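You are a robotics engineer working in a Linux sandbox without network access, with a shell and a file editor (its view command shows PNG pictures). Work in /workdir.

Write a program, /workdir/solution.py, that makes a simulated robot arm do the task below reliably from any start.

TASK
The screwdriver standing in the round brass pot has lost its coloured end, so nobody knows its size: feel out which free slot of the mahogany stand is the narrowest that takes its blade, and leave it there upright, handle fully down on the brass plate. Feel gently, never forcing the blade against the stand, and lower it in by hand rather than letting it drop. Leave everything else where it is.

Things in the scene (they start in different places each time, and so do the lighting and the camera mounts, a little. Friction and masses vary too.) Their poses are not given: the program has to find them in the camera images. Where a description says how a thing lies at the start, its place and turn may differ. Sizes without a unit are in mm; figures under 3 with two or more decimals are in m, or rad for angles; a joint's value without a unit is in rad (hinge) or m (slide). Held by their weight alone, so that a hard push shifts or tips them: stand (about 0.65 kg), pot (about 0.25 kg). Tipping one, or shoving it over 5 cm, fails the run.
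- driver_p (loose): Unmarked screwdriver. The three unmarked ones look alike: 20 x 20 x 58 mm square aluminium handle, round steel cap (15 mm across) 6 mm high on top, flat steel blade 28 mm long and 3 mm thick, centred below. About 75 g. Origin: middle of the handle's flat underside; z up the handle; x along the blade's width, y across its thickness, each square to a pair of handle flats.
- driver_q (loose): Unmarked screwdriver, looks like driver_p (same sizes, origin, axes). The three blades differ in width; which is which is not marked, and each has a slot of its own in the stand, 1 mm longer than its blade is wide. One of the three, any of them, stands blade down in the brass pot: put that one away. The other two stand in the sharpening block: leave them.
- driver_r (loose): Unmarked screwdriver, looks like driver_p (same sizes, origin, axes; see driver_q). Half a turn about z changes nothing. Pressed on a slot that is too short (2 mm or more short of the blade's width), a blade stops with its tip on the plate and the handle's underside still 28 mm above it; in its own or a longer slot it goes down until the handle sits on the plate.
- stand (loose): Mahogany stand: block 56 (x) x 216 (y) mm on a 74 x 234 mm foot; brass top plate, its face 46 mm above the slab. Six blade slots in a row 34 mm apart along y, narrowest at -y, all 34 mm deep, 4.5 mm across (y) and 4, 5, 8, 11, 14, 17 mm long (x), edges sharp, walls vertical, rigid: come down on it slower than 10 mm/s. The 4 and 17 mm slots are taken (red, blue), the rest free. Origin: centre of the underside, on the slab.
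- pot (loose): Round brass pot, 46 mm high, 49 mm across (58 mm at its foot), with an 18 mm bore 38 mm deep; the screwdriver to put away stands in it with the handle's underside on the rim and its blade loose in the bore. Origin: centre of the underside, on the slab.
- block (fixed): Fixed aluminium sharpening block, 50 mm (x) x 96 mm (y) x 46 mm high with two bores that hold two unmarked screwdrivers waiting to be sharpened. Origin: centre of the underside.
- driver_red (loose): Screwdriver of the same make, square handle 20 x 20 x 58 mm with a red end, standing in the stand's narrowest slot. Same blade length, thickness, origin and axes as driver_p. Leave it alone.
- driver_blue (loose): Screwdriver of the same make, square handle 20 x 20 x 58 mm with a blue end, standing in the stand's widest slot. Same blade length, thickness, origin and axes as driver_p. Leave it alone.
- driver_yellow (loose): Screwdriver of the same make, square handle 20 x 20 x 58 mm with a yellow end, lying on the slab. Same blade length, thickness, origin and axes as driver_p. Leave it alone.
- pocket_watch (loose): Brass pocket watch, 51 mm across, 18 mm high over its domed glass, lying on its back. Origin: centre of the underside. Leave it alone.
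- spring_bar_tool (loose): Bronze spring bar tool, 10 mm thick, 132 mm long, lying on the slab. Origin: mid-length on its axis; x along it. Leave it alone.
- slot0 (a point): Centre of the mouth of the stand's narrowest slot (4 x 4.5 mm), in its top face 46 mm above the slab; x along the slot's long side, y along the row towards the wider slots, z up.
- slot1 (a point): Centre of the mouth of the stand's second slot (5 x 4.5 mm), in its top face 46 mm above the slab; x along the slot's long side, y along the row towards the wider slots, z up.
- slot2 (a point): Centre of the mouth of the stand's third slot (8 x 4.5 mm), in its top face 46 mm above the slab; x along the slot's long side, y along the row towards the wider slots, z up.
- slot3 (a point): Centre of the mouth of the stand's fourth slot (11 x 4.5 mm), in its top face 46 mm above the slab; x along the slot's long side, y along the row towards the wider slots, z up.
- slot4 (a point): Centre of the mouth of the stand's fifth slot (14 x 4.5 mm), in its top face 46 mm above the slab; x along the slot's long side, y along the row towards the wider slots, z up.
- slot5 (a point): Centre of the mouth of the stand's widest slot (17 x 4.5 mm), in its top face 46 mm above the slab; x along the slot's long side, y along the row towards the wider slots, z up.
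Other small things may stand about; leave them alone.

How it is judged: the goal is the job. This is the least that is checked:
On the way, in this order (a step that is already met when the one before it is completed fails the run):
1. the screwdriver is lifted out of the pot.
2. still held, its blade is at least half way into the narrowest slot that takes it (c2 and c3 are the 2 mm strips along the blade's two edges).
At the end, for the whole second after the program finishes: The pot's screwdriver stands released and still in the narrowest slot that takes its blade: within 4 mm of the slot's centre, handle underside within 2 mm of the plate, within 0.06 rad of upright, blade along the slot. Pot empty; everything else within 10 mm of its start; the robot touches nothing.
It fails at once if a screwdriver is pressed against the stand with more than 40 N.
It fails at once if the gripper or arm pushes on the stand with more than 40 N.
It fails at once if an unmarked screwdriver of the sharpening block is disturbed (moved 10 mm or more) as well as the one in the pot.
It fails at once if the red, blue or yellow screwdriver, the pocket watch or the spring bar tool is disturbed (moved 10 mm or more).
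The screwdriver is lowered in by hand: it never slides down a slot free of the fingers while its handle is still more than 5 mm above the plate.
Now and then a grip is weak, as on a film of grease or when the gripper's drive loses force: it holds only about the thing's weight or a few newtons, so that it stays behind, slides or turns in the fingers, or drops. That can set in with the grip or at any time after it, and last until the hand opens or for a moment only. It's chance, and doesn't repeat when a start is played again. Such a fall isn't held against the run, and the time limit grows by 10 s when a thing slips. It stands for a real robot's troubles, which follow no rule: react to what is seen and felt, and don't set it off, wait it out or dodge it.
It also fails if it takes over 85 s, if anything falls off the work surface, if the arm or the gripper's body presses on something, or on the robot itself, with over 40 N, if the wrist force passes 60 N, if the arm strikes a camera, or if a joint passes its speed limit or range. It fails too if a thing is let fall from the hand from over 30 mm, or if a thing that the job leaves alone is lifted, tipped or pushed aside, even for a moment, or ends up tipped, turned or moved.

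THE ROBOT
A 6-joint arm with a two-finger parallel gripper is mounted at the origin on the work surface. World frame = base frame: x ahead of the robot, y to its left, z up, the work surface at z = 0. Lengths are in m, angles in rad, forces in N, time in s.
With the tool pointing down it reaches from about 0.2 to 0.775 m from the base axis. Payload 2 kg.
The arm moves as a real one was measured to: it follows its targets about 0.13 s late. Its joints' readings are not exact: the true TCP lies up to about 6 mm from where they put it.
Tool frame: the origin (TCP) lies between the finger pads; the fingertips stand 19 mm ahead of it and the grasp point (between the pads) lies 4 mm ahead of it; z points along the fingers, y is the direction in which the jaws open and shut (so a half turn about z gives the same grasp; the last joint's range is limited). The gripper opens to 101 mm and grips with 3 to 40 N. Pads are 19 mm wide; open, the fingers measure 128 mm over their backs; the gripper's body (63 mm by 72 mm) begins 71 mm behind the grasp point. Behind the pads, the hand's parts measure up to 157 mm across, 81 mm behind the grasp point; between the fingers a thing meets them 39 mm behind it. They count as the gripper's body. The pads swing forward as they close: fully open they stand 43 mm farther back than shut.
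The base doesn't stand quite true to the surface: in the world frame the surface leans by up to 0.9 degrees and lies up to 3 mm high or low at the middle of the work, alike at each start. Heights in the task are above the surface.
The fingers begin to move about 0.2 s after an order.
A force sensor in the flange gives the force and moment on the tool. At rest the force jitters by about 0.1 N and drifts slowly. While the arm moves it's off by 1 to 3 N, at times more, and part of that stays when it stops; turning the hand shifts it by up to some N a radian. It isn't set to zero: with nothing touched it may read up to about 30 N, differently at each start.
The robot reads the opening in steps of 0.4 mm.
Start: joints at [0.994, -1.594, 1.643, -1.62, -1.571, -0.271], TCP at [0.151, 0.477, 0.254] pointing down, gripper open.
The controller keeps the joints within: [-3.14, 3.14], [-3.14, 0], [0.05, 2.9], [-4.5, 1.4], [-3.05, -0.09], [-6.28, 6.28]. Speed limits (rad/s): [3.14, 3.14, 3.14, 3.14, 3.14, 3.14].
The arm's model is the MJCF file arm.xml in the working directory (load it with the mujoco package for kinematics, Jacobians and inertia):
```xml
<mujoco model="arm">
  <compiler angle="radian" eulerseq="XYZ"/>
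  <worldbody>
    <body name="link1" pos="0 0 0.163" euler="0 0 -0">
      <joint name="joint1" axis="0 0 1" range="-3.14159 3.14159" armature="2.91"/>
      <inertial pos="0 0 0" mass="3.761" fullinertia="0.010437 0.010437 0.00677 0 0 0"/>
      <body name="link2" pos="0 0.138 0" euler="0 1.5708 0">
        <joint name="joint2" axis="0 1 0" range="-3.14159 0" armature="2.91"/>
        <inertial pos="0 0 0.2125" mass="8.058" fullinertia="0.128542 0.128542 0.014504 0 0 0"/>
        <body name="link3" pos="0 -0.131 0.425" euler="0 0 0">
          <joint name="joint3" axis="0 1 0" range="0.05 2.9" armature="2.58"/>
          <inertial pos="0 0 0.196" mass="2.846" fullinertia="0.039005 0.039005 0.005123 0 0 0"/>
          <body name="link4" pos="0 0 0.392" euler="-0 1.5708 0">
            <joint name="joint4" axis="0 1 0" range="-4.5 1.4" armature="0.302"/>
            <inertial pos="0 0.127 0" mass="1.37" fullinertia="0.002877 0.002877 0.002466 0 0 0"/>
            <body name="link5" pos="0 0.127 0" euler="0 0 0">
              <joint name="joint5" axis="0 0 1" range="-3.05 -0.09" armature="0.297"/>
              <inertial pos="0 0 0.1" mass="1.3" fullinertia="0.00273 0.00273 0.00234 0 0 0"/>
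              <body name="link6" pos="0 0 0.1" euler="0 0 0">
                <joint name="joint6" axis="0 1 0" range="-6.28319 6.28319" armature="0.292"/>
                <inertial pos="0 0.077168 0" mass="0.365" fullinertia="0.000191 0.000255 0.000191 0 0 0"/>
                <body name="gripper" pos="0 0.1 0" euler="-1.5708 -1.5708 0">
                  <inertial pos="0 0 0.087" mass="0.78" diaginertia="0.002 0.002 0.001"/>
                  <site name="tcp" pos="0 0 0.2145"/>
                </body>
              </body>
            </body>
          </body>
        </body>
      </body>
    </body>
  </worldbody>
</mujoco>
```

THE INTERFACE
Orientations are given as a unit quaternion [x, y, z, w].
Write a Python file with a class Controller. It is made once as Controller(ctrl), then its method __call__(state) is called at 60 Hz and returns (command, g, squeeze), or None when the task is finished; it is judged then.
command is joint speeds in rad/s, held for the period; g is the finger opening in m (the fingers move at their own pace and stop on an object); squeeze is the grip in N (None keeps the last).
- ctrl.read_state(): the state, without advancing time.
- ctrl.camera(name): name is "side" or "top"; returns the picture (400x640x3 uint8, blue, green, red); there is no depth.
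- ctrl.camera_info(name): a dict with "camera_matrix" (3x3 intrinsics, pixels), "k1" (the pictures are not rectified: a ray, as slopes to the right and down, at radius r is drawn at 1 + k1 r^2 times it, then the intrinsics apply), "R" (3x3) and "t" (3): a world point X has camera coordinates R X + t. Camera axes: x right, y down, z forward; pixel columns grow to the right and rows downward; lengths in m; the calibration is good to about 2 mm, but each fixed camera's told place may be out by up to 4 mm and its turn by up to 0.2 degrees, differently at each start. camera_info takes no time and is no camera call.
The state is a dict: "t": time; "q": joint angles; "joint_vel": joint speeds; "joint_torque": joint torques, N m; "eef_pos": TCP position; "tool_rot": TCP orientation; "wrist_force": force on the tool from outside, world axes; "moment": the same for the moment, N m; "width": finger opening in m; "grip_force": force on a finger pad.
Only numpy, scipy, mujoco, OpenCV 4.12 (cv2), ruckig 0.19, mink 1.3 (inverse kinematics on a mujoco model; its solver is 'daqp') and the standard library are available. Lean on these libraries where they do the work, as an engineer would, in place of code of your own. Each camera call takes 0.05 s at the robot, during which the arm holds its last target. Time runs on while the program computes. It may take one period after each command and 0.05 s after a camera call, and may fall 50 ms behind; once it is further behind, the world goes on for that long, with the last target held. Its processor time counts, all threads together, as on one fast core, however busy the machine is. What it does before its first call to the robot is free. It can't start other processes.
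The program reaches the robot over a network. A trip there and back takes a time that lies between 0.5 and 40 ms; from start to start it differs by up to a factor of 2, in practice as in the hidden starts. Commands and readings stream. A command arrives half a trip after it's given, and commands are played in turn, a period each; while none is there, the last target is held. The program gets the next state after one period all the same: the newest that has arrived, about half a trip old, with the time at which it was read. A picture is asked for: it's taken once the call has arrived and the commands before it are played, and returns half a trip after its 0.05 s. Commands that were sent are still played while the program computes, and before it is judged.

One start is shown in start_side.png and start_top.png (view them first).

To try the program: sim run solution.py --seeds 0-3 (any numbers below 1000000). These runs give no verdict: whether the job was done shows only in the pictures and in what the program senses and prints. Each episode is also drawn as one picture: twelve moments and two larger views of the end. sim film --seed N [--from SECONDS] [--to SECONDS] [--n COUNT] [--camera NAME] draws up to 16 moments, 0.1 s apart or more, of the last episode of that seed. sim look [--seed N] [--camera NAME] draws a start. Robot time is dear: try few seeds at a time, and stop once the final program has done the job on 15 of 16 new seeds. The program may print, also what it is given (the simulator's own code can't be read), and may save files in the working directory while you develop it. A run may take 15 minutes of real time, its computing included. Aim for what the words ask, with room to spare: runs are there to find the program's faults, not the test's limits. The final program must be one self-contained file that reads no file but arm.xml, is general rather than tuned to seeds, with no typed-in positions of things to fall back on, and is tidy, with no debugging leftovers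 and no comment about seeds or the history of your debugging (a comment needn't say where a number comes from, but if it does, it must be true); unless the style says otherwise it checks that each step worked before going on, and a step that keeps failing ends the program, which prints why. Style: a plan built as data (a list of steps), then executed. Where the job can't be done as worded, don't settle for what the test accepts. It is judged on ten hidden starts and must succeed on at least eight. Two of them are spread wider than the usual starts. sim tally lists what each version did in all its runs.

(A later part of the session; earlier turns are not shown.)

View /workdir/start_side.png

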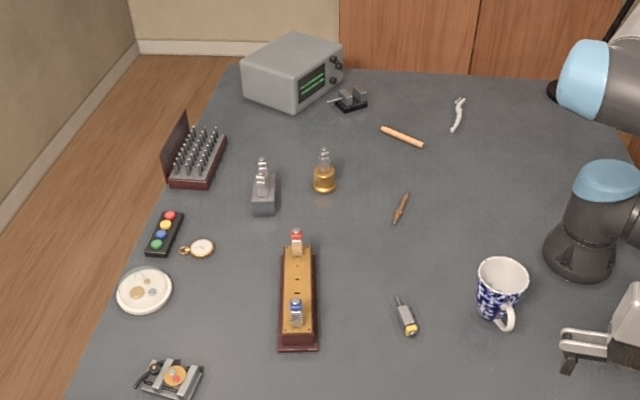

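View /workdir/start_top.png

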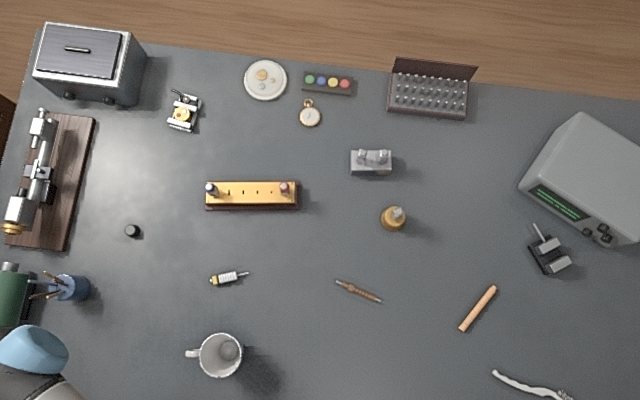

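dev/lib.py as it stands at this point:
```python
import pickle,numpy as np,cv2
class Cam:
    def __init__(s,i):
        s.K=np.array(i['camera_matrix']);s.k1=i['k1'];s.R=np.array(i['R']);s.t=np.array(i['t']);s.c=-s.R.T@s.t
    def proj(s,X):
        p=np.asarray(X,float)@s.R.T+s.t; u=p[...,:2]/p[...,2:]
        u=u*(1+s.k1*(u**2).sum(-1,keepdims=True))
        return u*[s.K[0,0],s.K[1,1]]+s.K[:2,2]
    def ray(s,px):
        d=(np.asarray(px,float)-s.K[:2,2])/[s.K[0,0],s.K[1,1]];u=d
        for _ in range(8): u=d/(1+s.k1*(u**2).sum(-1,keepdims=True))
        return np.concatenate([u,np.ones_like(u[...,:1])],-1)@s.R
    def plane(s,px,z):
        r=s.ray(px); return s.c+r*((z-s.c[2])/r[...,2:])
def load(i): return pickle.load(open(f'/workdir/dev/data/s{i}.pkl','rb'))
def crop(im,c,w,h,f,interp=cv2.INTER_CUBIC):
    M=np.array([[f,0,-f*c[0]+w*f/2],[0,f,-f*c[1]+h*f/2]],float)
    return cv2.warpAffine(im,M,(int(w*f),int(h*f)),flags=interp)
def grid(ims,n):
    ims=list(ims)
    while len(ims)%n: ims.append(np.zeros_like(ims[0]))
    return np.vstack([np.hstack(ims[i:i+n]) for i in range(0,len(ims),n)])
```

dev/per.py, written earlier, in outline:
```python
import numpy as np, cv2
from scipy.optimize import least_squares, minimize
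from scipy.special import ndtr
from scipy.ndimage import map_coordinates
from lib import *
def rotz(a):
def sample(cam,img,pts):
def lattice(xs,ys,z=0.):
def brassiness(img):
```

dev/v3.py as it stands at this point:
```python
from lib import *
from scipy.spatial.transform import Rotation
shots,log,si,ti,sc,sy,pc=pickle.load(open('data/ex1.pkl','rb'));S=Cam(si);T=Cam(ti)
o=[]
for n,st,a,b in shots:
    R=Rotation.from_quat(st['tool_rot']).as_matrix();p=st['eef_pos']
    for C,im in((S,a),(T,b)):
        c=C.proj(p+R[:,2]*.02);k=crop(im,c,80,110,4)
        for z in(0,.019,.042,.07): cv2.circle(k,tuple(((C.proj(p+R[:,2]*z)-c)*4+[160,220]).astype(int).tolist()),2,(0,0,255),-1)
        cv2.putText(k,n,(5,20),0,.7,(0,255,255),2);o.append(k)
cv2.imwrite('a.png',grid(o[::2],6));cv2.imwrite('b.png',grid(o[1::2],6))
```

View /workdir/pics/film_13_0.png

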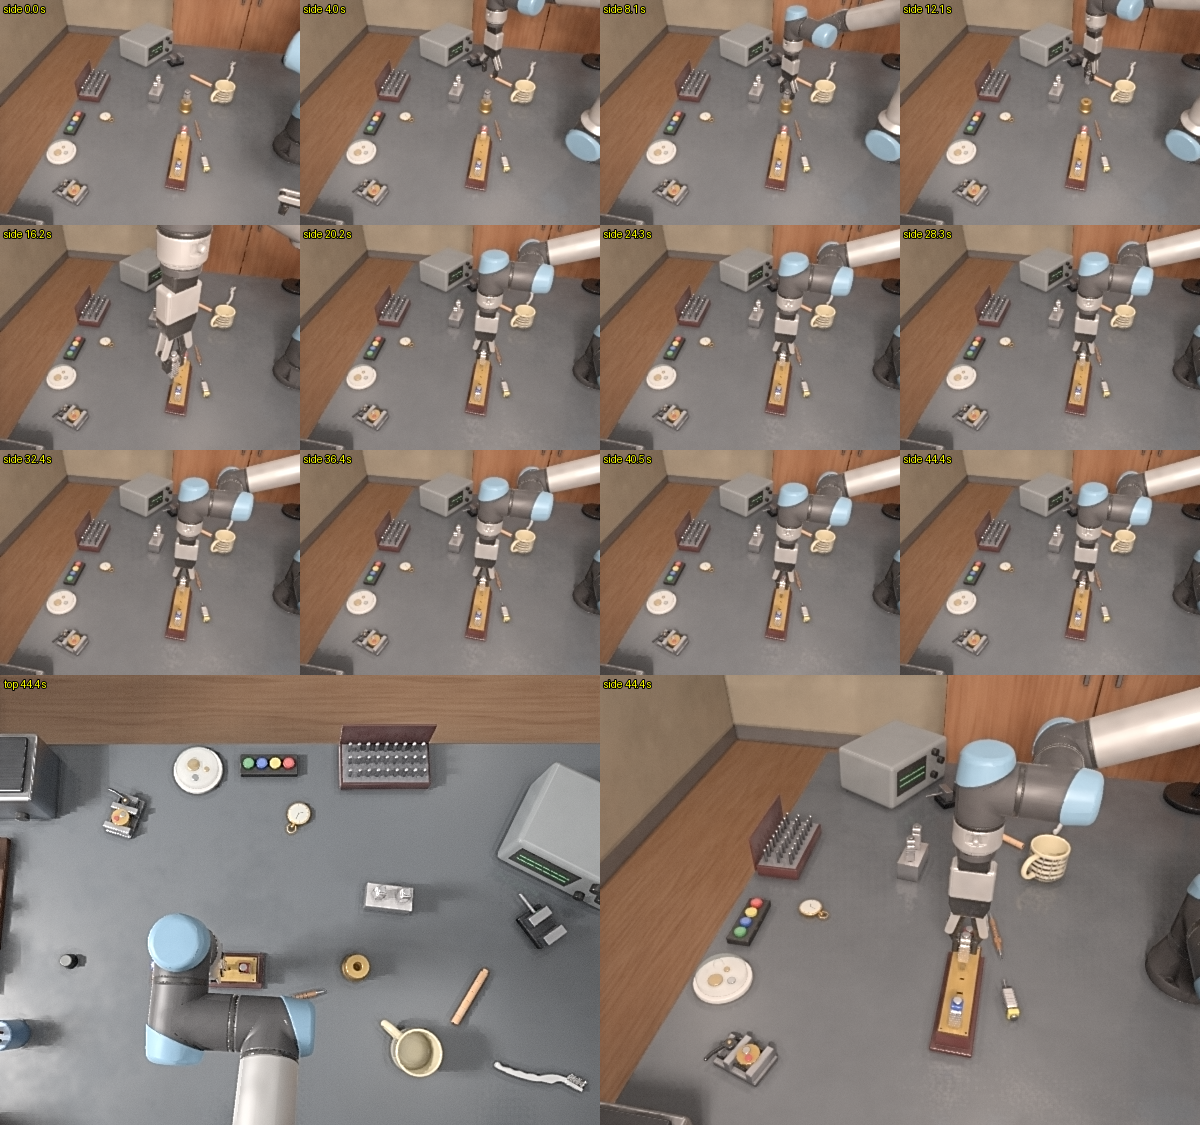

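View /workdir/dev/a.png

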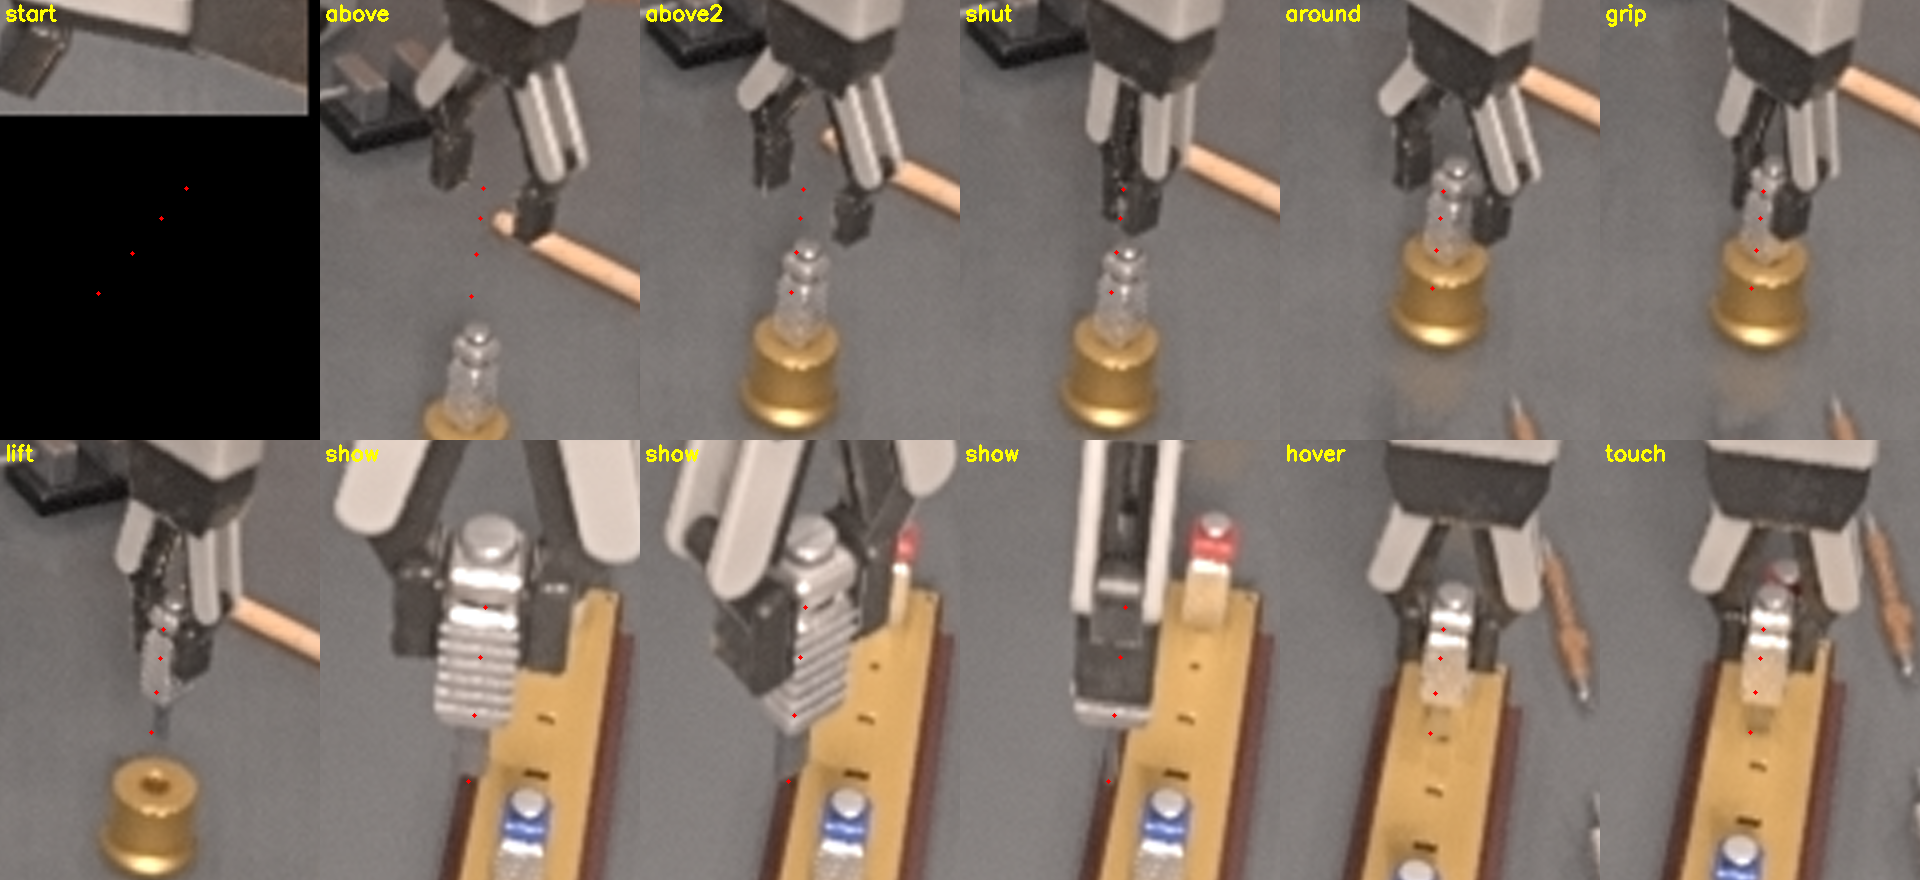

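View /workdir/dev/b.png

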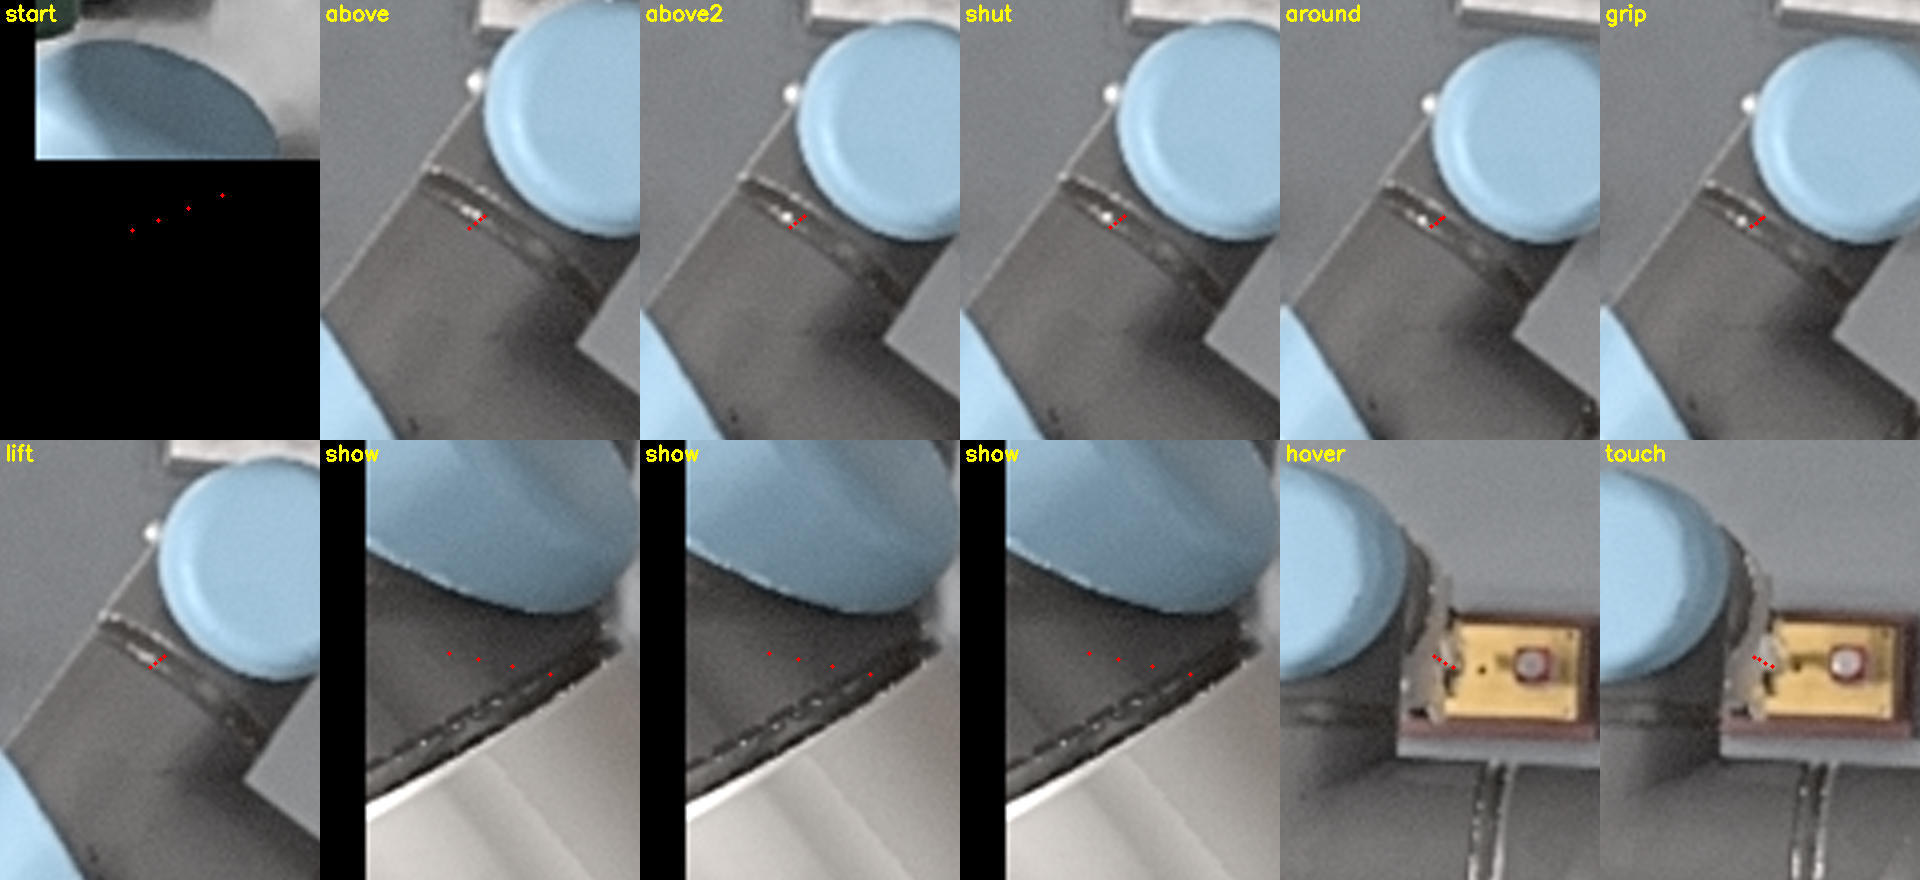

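```bash
cd /workdir/dev; cat >> lib.py <<'E'
def plot(t,series,name='p.png',W=1900,H=170,tags=None):
    rows=[]
    for lab,ys in series:
        ys=np.atleast_2d(np.array(ys,float)); im=np.full((H,W,3),255,np.uint8); lo,hi=ys.min(),ys.max()+1e-9
        X=lambda t_:(t_-t[0])/(t[-1]-t[0])*(W-70)+60
        for s in np.arange(np.ceil(t[0]),t[-1]): cv2.line(im,(int(X(s)),0),(int(X(s)),H),(225,)*3);cv2.putText(im,f'{s:.0f}',(int(X(s)),H-2),0,.35,(90,)*3)
        for v in np.linspace(lo,hi,5):
            y=int(H-12-(v-lo)/(hi-lo)*(H-24));cv2.line(im,(60,y),(W,y),(225,)*3);cv2.putText(im,f'{v:.2f}',(0,y+4),0,.4,(0,)*3)
        for y,c in zip(ys,[(0,0,220),(0,150,0),(220,0,0)]):
            cv2.polylines(im,[np.c_[X(t),H-12-(y-lo)/(hi-lo)*(H-24)].astype(np.int32)],False,c,1,cv2.LINE_AA)
        cv2.putText(im,lab,(70,14),0,.5,(0,)*3);cv2.line(im,(0,H-1),(W,H-1),(0,)*3);rows.append(im)
    cv2.imwrite(name,np.vstack(rows))
E
cat > v4.py <<'E'
from lib import *
shots,log,si,ti,sc,sy,pc=pickle.load(open('data/ex1.pkl','rb'))
tag=np.array([l[0] for l in log]);L=np.array([l[1:] for l in log])
for name,m in(('p.png',L[:,0]>20.5),('q.png',L[:,0]<21)):
  A=L[m];t=A[:,0];A=A-np.r_[A[0,:4],A[0,1:4],A[:10,7:13].mean(0),np.zeros(L.shape[1]-13)]
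  plot(t,[('cmd',A[:,1:4].T*1e3),('err',(A[:,4:7]-A[:,1:4]).T*1e3),('fx',A[:,7]),('fy',A[:,8]),('fz',A[:,9]),('m',A[:,10:13].T),('w',A[:,13]*1e3),('g',A[:,14])],name)
i=np.argmax(L[:,9]*(tag=='touch')-1e3*(tag!='touch'))
np.set_printoptions(precision=3,suppress=True,linewidth=200)
for r in L[i-25:i+25]: print(r[0].round(3),(r[[3,6]]*1e3),r[7:13])
E
python v4.py
```

View /workdir/dev/p.png

View /workdir/dev/q.png

```text
40.733 [113.891 114.416] [-0.19   9.573 -4.899  0.318  0.681 -0.094]
40.75 [113.891 114.415] [-0.043  9.454 -5.001  0.327  0.682 -0.099]
40.767 [113.891 114.416] [-0.31   9.572 -4.968  0.333  0.683 -0.088]
40.783 [113.891 114.414] [ 0.014  9.75  -5.101  0.315  0.673 -0.1  ]
40.8 [113.891 114.4  ] [-0.111  9.571 -5.032  0.307  0.69  -0.091]
40.817 [113.891 114.408] [ 0.247  9.978 -4.927  0.31   0.686 -0.098]
40.833 [113.891 114.426] [-0.135  9.874 -5.272  0.318  0.684 -0.097]
40.85 [113.891 114.377] [-0.252  9.88  -5.197  0.319  0.699 -0.098]
40.867 [113.891 114.416] [-0.261 10.167 -5.188  0.321  0.683 -0.095]
40.883 [113.891 114.403] [-0.137  9.917 -4.835  0.314  0.699 -0.099]
40.9 [113.891 114.413] [ 0.079  9.589 -4.907  0.325  0.691 -0.112]
40.917 [113.891 114.404] [ 0.009  9.824 -4.87   0.311  0.698 -0.089]
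40.933 [113.891 114.388] [-0.18   9.765 -4.853  0.324  0.687 -0.099]
40.95 [113.891 114.391] [-0.446  9.641 -5.197  0.318  0.691 -0.092]
40.967 [113.891 114.414] [-0.157  9.761 -5.067  0.307  0.686 -0.107]
40.983 [113.891 114.416] [-0.195  9.778 -5.412  0.324  0.69  -0.098]
41.0 [113.891 114.408] [-0.27   9.876 -5.245  0.318  0.694 -0.1  ]
41.017 [113.891 114.402] [-0.077  9.696 -4.844  0.315  0.688 -0.105]
41.033 [113.891 114.411] [-0.403  9.795 -4.926  0.314  0.69  -0.105]
41.05 [113.891 114.388] [ 0.005  9.668 -5.045  0.31   0.694 -0.096]
41.067 [113.891 114.416] [ 0.048  9.592 -4.946  0.314  0.703 -0.096]
41.083 [113.891 114.396] [-0.229  9.652 -5.055  0.312  0.684 -0.102]
41.1 [113.891 114.426] [-0.311  9.654 -4.95   0.321  0.688 -0.091]
41.117 [113.891 114.389] [-0.233  9.974 -4.916  0.316  0.687 -0.097]
41.133 [113.891 114.424] [-0.152  9.832 -4.958  0.306  0.689 -0.101]
41.15 [113.891 114.401] [-0.318  9.911 -4.692  0.308  0.696 -0.104]
41.167 [113.891 114.389] [-0.361  9.903 -5.156  0.325  0.694 -0.095]
41.183 [113.891 114.401] [-0.171  9.758 -5.134  0.325  0.689 -0.101]
41.2 [113.891 114.394] [-0.11   9.933 -5.052  0.324  0.688 -0.1  ]
41.217 [113.891 114.416] [-0.261  9.598 -5.077  0.314  0.687 -0.096]
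41.233 [113.891 114.391] [-0.232  9.48  -5.158  0.33   0.689 -0.109]
41.25 [113.891 114.389] [-0.226  9.857 -5.254  0.318  0.69  -0.102]
41.433 [113.894 114.38 ] [-0.118  9.766 -5.174  0.325  0.683 -0.089]
41.45 [113.902 114.391] [-0.122  9.605 -4.687  0.321  0.7   -0.107]
41.467 [113.916 114.4  ] [ 0.005  9.764 -4.842  0.312  0.691 -0.098]
41.483 [113.938 114.399] [-0.007 10.202 -4.984  0.302  0.689 -0.099]
41.5 [113.966 114.423] [-0.337  9.717 -5.023  0.307  0.695 -0.099]
41.517 [113.998 114.414] [-0.079  9.868 -5.07   0.319  0.678 -0.1  ]
41.533 [114.031 114.408] [-0.156  9.597 -4.988  0.318  0.683 -0.097]
41.55 [114.065 114.405] [-0.22   9.815 -5.154  0.317  0.685 -0.1  ]
41.567 [114.098 114.444] [ 0.093  9.595 -5.042  0.309  0.668 -0.099]
41.583 [114.131 114.412] [ 0.211  9.675 -5.365  0.313  0.641 -0.096]
41.6 [114.165 114.447] [ 0.164  9.854 -5.607  0.313  0.628 -0.098]
41.617 [114.198 114.434] [ 0.08   9.747 -5.915  0.315  0.602 -0.095]
41.633 [114.231 114.451] [ 0.145 10.015 -6.364  0.305  0.538 -0.098]
41.65 [114.265 114.47 ] [ 0.212  9.665 -6.558  0.319  0.503 -0.1  ]
41.667 [114.298 114.459] [ 0.651  9.747 -6.989  0.32   0.454 -0.098]
41.683 [114.331 114.469] [ 0.248 10.016 -7.178  0.309  0.411 -0.101]
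41.7 [114.365 114.466] [ 0.796  9.796 -7.557  0.3    0.374 -0.095]
41.717 [114.398 114.512] [ 1.084  9.886 -8.203  0.309  0.319 -0.089]
```

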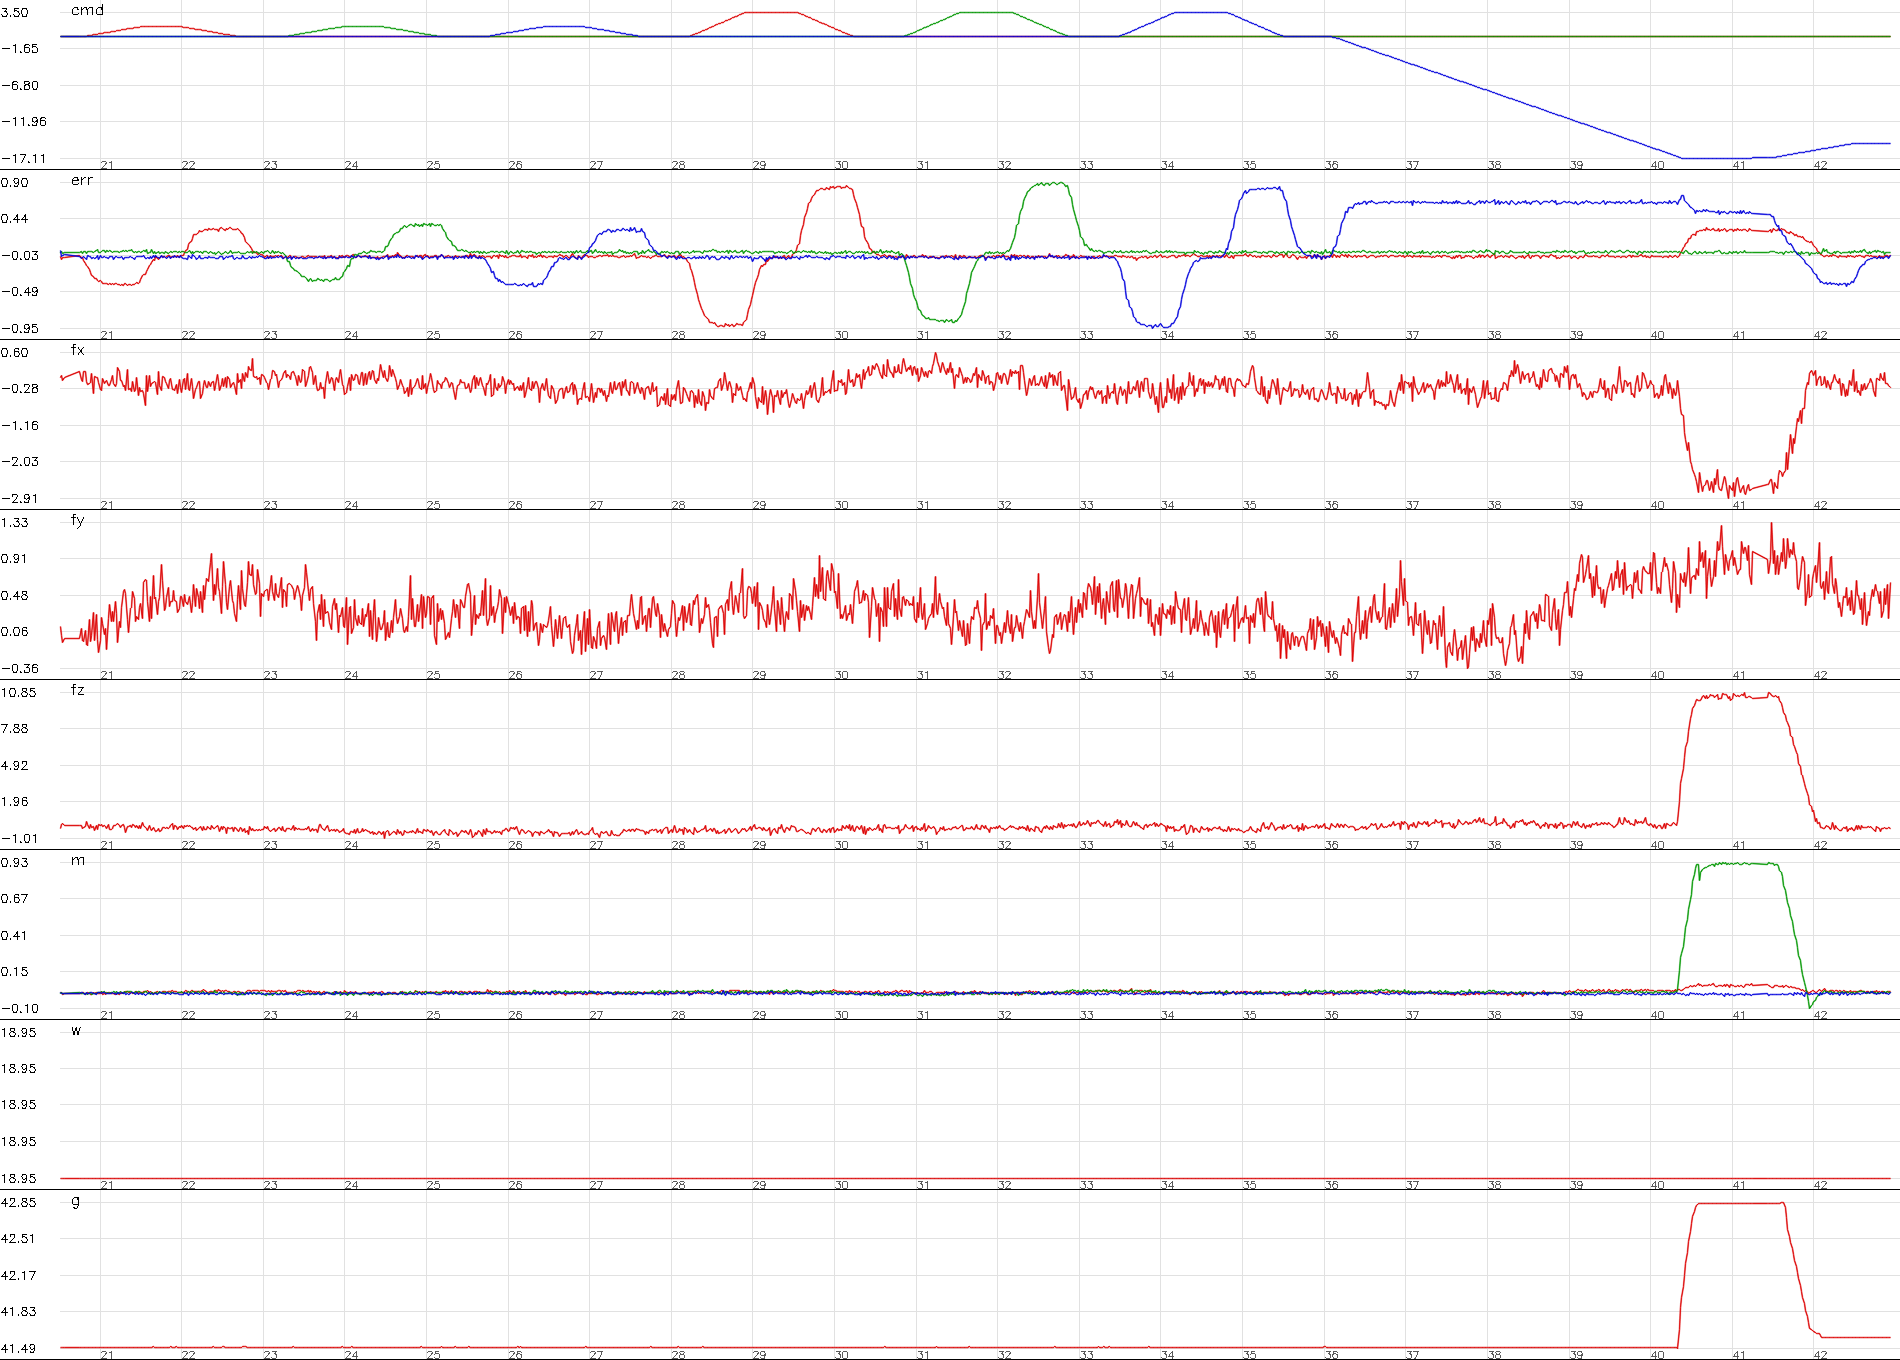

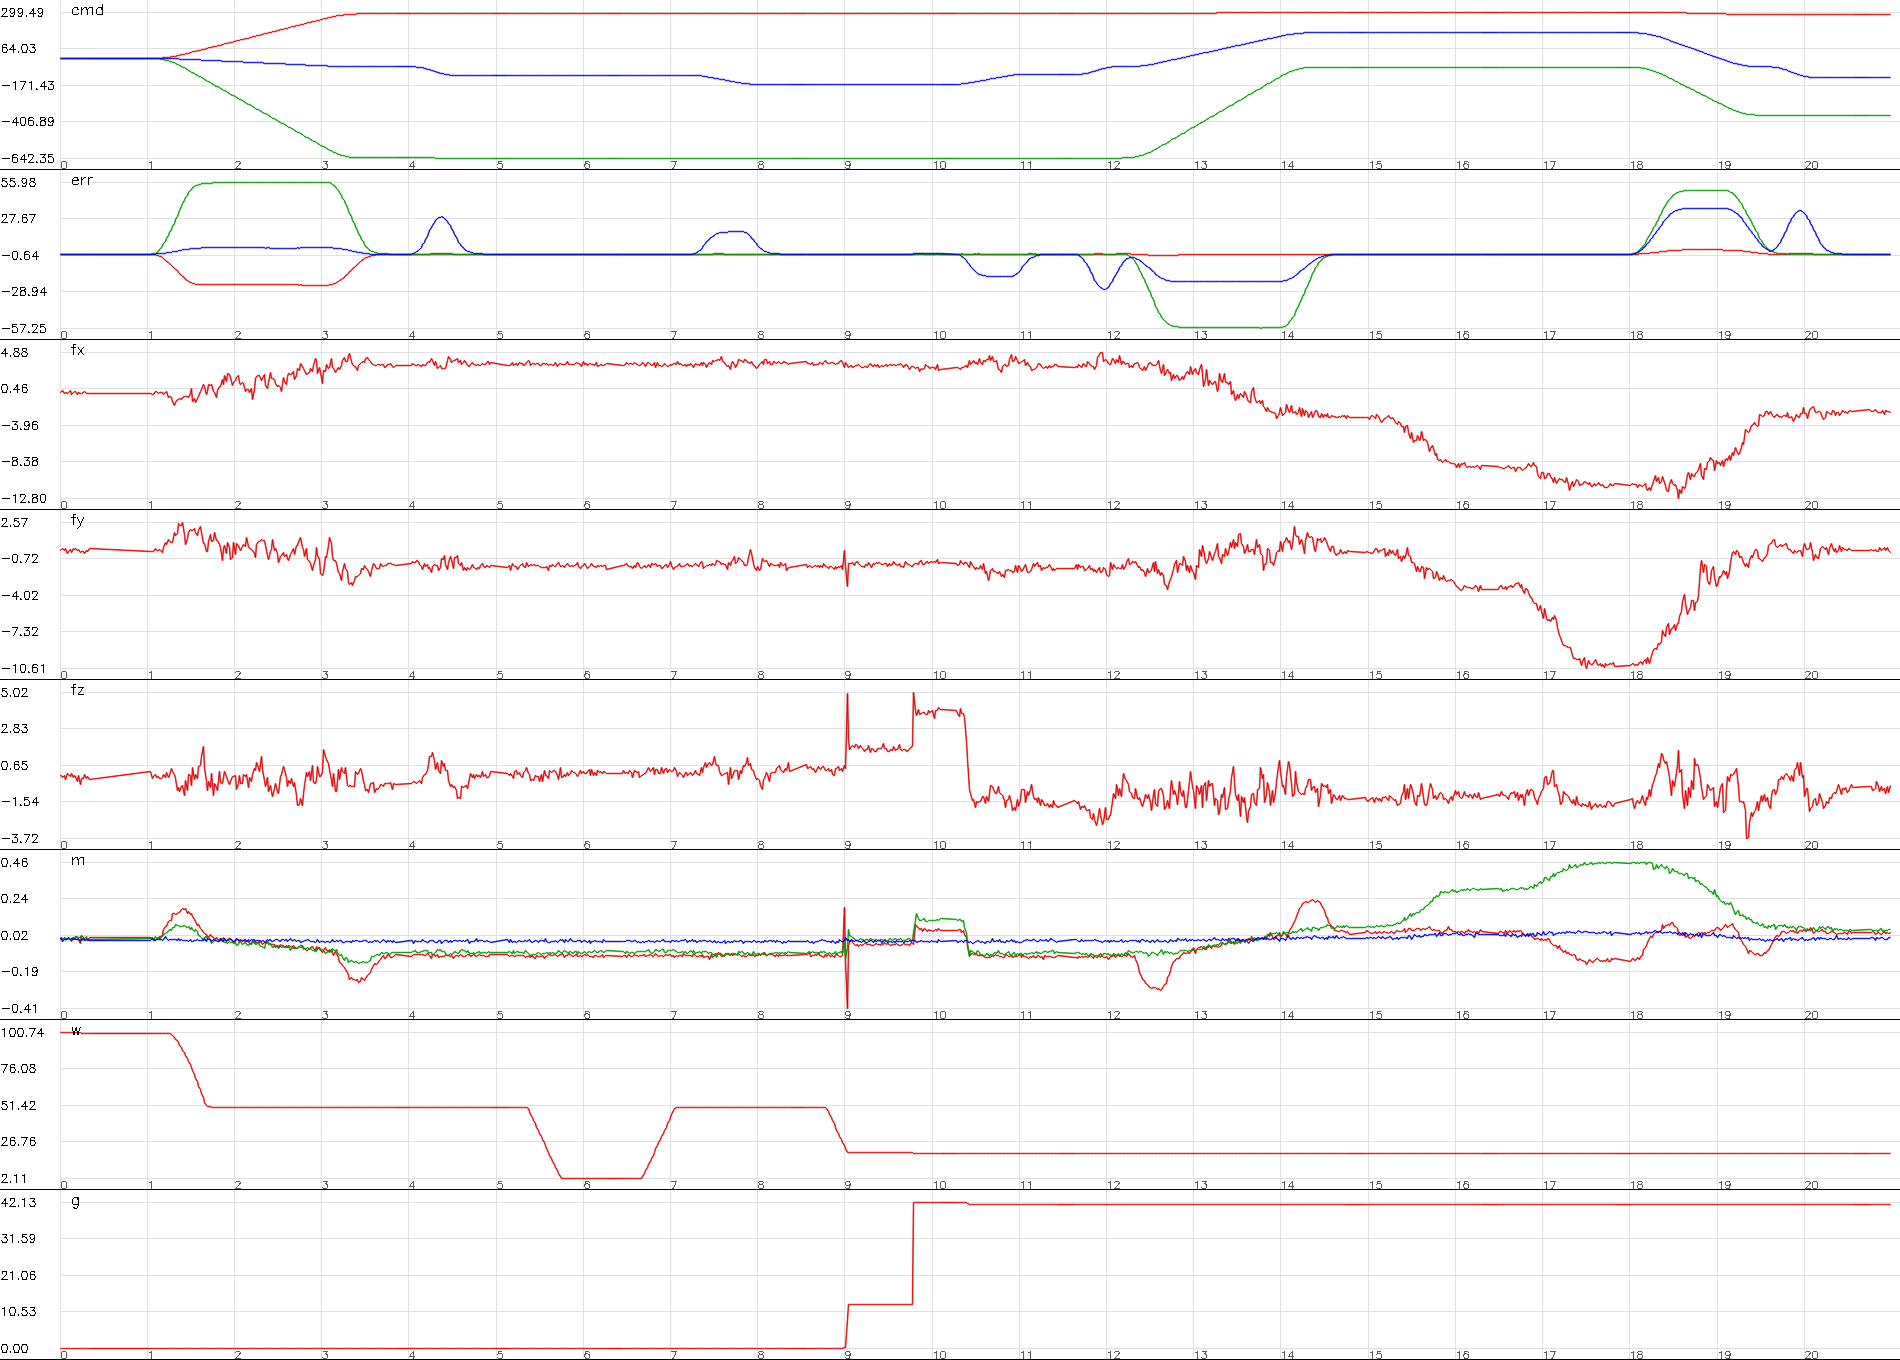

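```bash
cd /workdir/dev; cat > box.py <<'E'
from per import *
from scipy.spatial.transform import Rotation
CORN=np.array([[x,y,z] for x in(-1,1) for y in(-1,1) for z in(-1,1)],float)
def cover(P,px):
    P=P[cv2.convexHull(P.astype(np.float32),returnPoints=False)[:,0]]
    e=np.roll(P,-1,0)-P; n=np.c_[e[:,1],-e[:,0]]; n/=np.linalg.norm(n,axis=1,keepdims=True)+1e-12
    return np.clip(.5-(px@n.T-(P*n).sum(1)).max(-1),0,1)
def box(c,h): return np.array(c)*MM+CORN*np.array(h)*MM
PAD=[9.5,6.5,0,0]
def pads(w,P=PAD):
    w=w/MM; back=54.9-np.sqrt(55**2-(w/2+3.2)**2)
    return [box([0,s*(w/2+P[1]+P[2]),4-back+P[3]],[P[0],P[1],15]) for s in(-1,1)]
def links(w):
    w=w/MM; back=54.9-np.sqrt(55**2-(w/2+3.2)**2)
    return [box([0,s*(w/2+9),-36-back],[14,15,30]) for s in(-1,1)]+[box([0,0,-30],[11,w/2,28])]
class View:
    def __init__(s,cam,img,bg,st,reach):
        s.cam=cam;s.R=Rotation.from_quat(st['tool_rot']).as_matrix();s.p=np.array(st['eef_pos']);s.w=st['width']
        P=cam.proj(box([0,0,reach/2],[22,s.w/MM/2+26,reach/2+8])@s.R.T+s.p)
        lo=np.maximum(np.floor(P.min(0)).astype(int),0);hi=np.minimum(np.ceil(P.max(0)).astype(int),[640,400]);s.lo=lo
        s.px=np.stack(np.meshgrid(np.arange(lo[0],hi[0]),np.arange(lo[1],hi[1])),-1).astype(float)
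        s.img=img[lo[1]:hi[1],lo[0]:hi[0]].astype(float);s.bg=bg[lo[1]:hi[1],lo[0]:hi[0]].astype(float)
        r=cam.c-s.p;s.eye=r@s.R;r/=np.linalg.norm(r);a=np.cross([0,0,1],r);a/=np.linalg.norm(a);s.ax=np.array([a,np.cross(r,a)])
    def cov(s,B,sh): return cover(s.cam.proj(B@s.R.T+s.p+sh@s.ax),s.px)
    def mask(s,sh): s.keep=np.prod([1-s.cov(b,sh) for b in links(s.w)],0)
    def res(s,groups,sh,show=False):
        rest=np.ones(s.px.shape[:2]);lay=[]
        for B in groups:
            c=s.cov(B,sh);lay.append(c*rest);rest=rest*(1-c)
        bl=lambda m:cv2.GaussianBlur(m,(0,0),.7)
        A=np.stack([bl(l) for l in lay],-1).reshape(-1,len(lay));k=s.keep.ravel()
        y=(bl(s.img)-bl(rest[...,None]*s.bg)).reshape(-1,3);g=bl(rest[...,None]*s.bg).reshape(-1,3)
        out=[]
        for ch in range(3):
            M=np.c_[A,g[:,ch]]*k[:,None];t=y[:,ch]*k
            out.append(t-M@np.linalg.solve(M.T@M+1e-3*np.eye(M.shape[1]),M.T@t))
        return np.stack(out,-1)
def driver(x):
    off,L,tilt,a,b=x
    Rt=Rotation.from_rotvec([0,tilt/50,0]).as_matrix();tip=np.array([off,0,L])*MM
    return [box([0,0,-57],[10,10,29])@Rt.T+tip,box([0,0,-14],[b/2,a/2,14])@Rt.T+tip]
def parts(v,x,P=PAD):
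    p=pads(v.w,P)
    if v.eye[1]>0:p=p[::-1]
    if x is None: return p
    h,b=driver(x);return [p[0],h,p[1],b]
def draw(v,G,sh,f=8):
    im=cv2.resize(v.img.astype(np.uint8),None,fx=f,fy=f,interpolation=cv2.INTER_CUBIC)
    for B in G:
        P=(v.cam.proj(B@v.R.T+v.p+sh@v.ax)-v.lo+.5)*f;cv2.polylines(im,[cv2.convexHull(P.astype(np.int32))],True,(0,0,255),1)
    r=np.abs(v.res(G,sh)).reshape(v.img.shape)*4;r[v.keep<.5]=(80,0,0)
    im=np.vstack([im,cv2.resize(r.clip(0,255).astype(np.uint8),None,fx=f,fy=f,interpolation=0)])
    return cv2.resize(im,None,fx=760/im.shape[0],fy=760/im.shape[0])
def search(v,G):
    g=np.arange(-10,10.1,2.5)*MM;best=[]
    for a in g:
        for b in g:
            sh=np.array([a,b]);v.mask(np.zeros(2)) if not best else 0;best.append((np.abs(v.res(G,sh)).sum(),a,b))
    return np.array(min(best)[1:])
if __name__=='__main__':
    import time
    np.set_printoptions(precision=2,suppress=True,linewidth=200)
    shots,log,si,ti,sc,sy,pc=pickle.load(open('data/ex1.pkl','rb'));S=Cam(si);bg=shots[0][2];o=[]
    for i in(1,2,3):
        v=View(S,shots[i][2],bg,shots[i][1],22);G=parts(v,None);sh=search(v,G);v.mask(sh)
        sh=least_squares(lambda x:v.res(G,(x-100)*MM).ravel(),sh/MM+100,diff_step=2e-3,loss='soft_l1',f_scale=8).x*MM-.1;print(i,sh/MM);o.append(draw(v,G,sh))
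    vs=[View(S,shots[i][2],bg,shots[i][1],76) for i in(7,8,9)];x0=np.array([0,70,0,7,7.]);t=time.time()
    sh=search(vs[0],parts(vs[0],x0));print(sh,time.time()-t)
    for v in vs:v.mask(sh)
    r=least_squares(lambda x:np.concatenate([v.res(parts(v,x[2:7]-100,x[7:11]-100),(x[:2]-100)*MM).ravel() for v in vs]),np.r_[sh/MM,x0,PAD]+100,diff_step=2e-3,loss='soft_l1',f_scale=8,max_nfev=15).x-100
    print(r,time.time()-t)
    o2=[draw(v,parts(v,r[2:7],r[7:]),r[:2]*MM) for v in vs]
    for i in(10,11):
        v=View(S,shots[i][2],bg,shots[i][1],76);G=parts(v,r[2:7],r[7:]);sh=search(v,G);v.mask(sh)
        sh=least_squares(lambda x:v.res(G,(x-100)*MM).ravel(),sh/MM+100,diff_step=2e-3,loss='soft_l1',f_scale=8).x*MM-.1;print(i,sh/MM);o2.append(draw(v,G,sh))
    a,b=np.hstack(o),np.hstack(o2);W=max(a.shape[1],b.shape[1]);cv2.imwrite('a.png',np.vstack([np.pad(k,((0,0),(0,W-k.shape[1]),(0,0))) for k in(a,b)]))
E
python box.py
```

View /workdir/dev/a.png

```text
1 [4.2  0.99]
2 [4.59 0.87]
3 [3.71 0.01]
[0.   0.01] 0.24914240837097168
[-0.3   8.18  1.6  74.89  2.87  9.01  4.09  9.17  6.14  0.41  6.3 ] 1.6230359077453613
10 [2.59 6.34]
11 [2.72 5.87]
```

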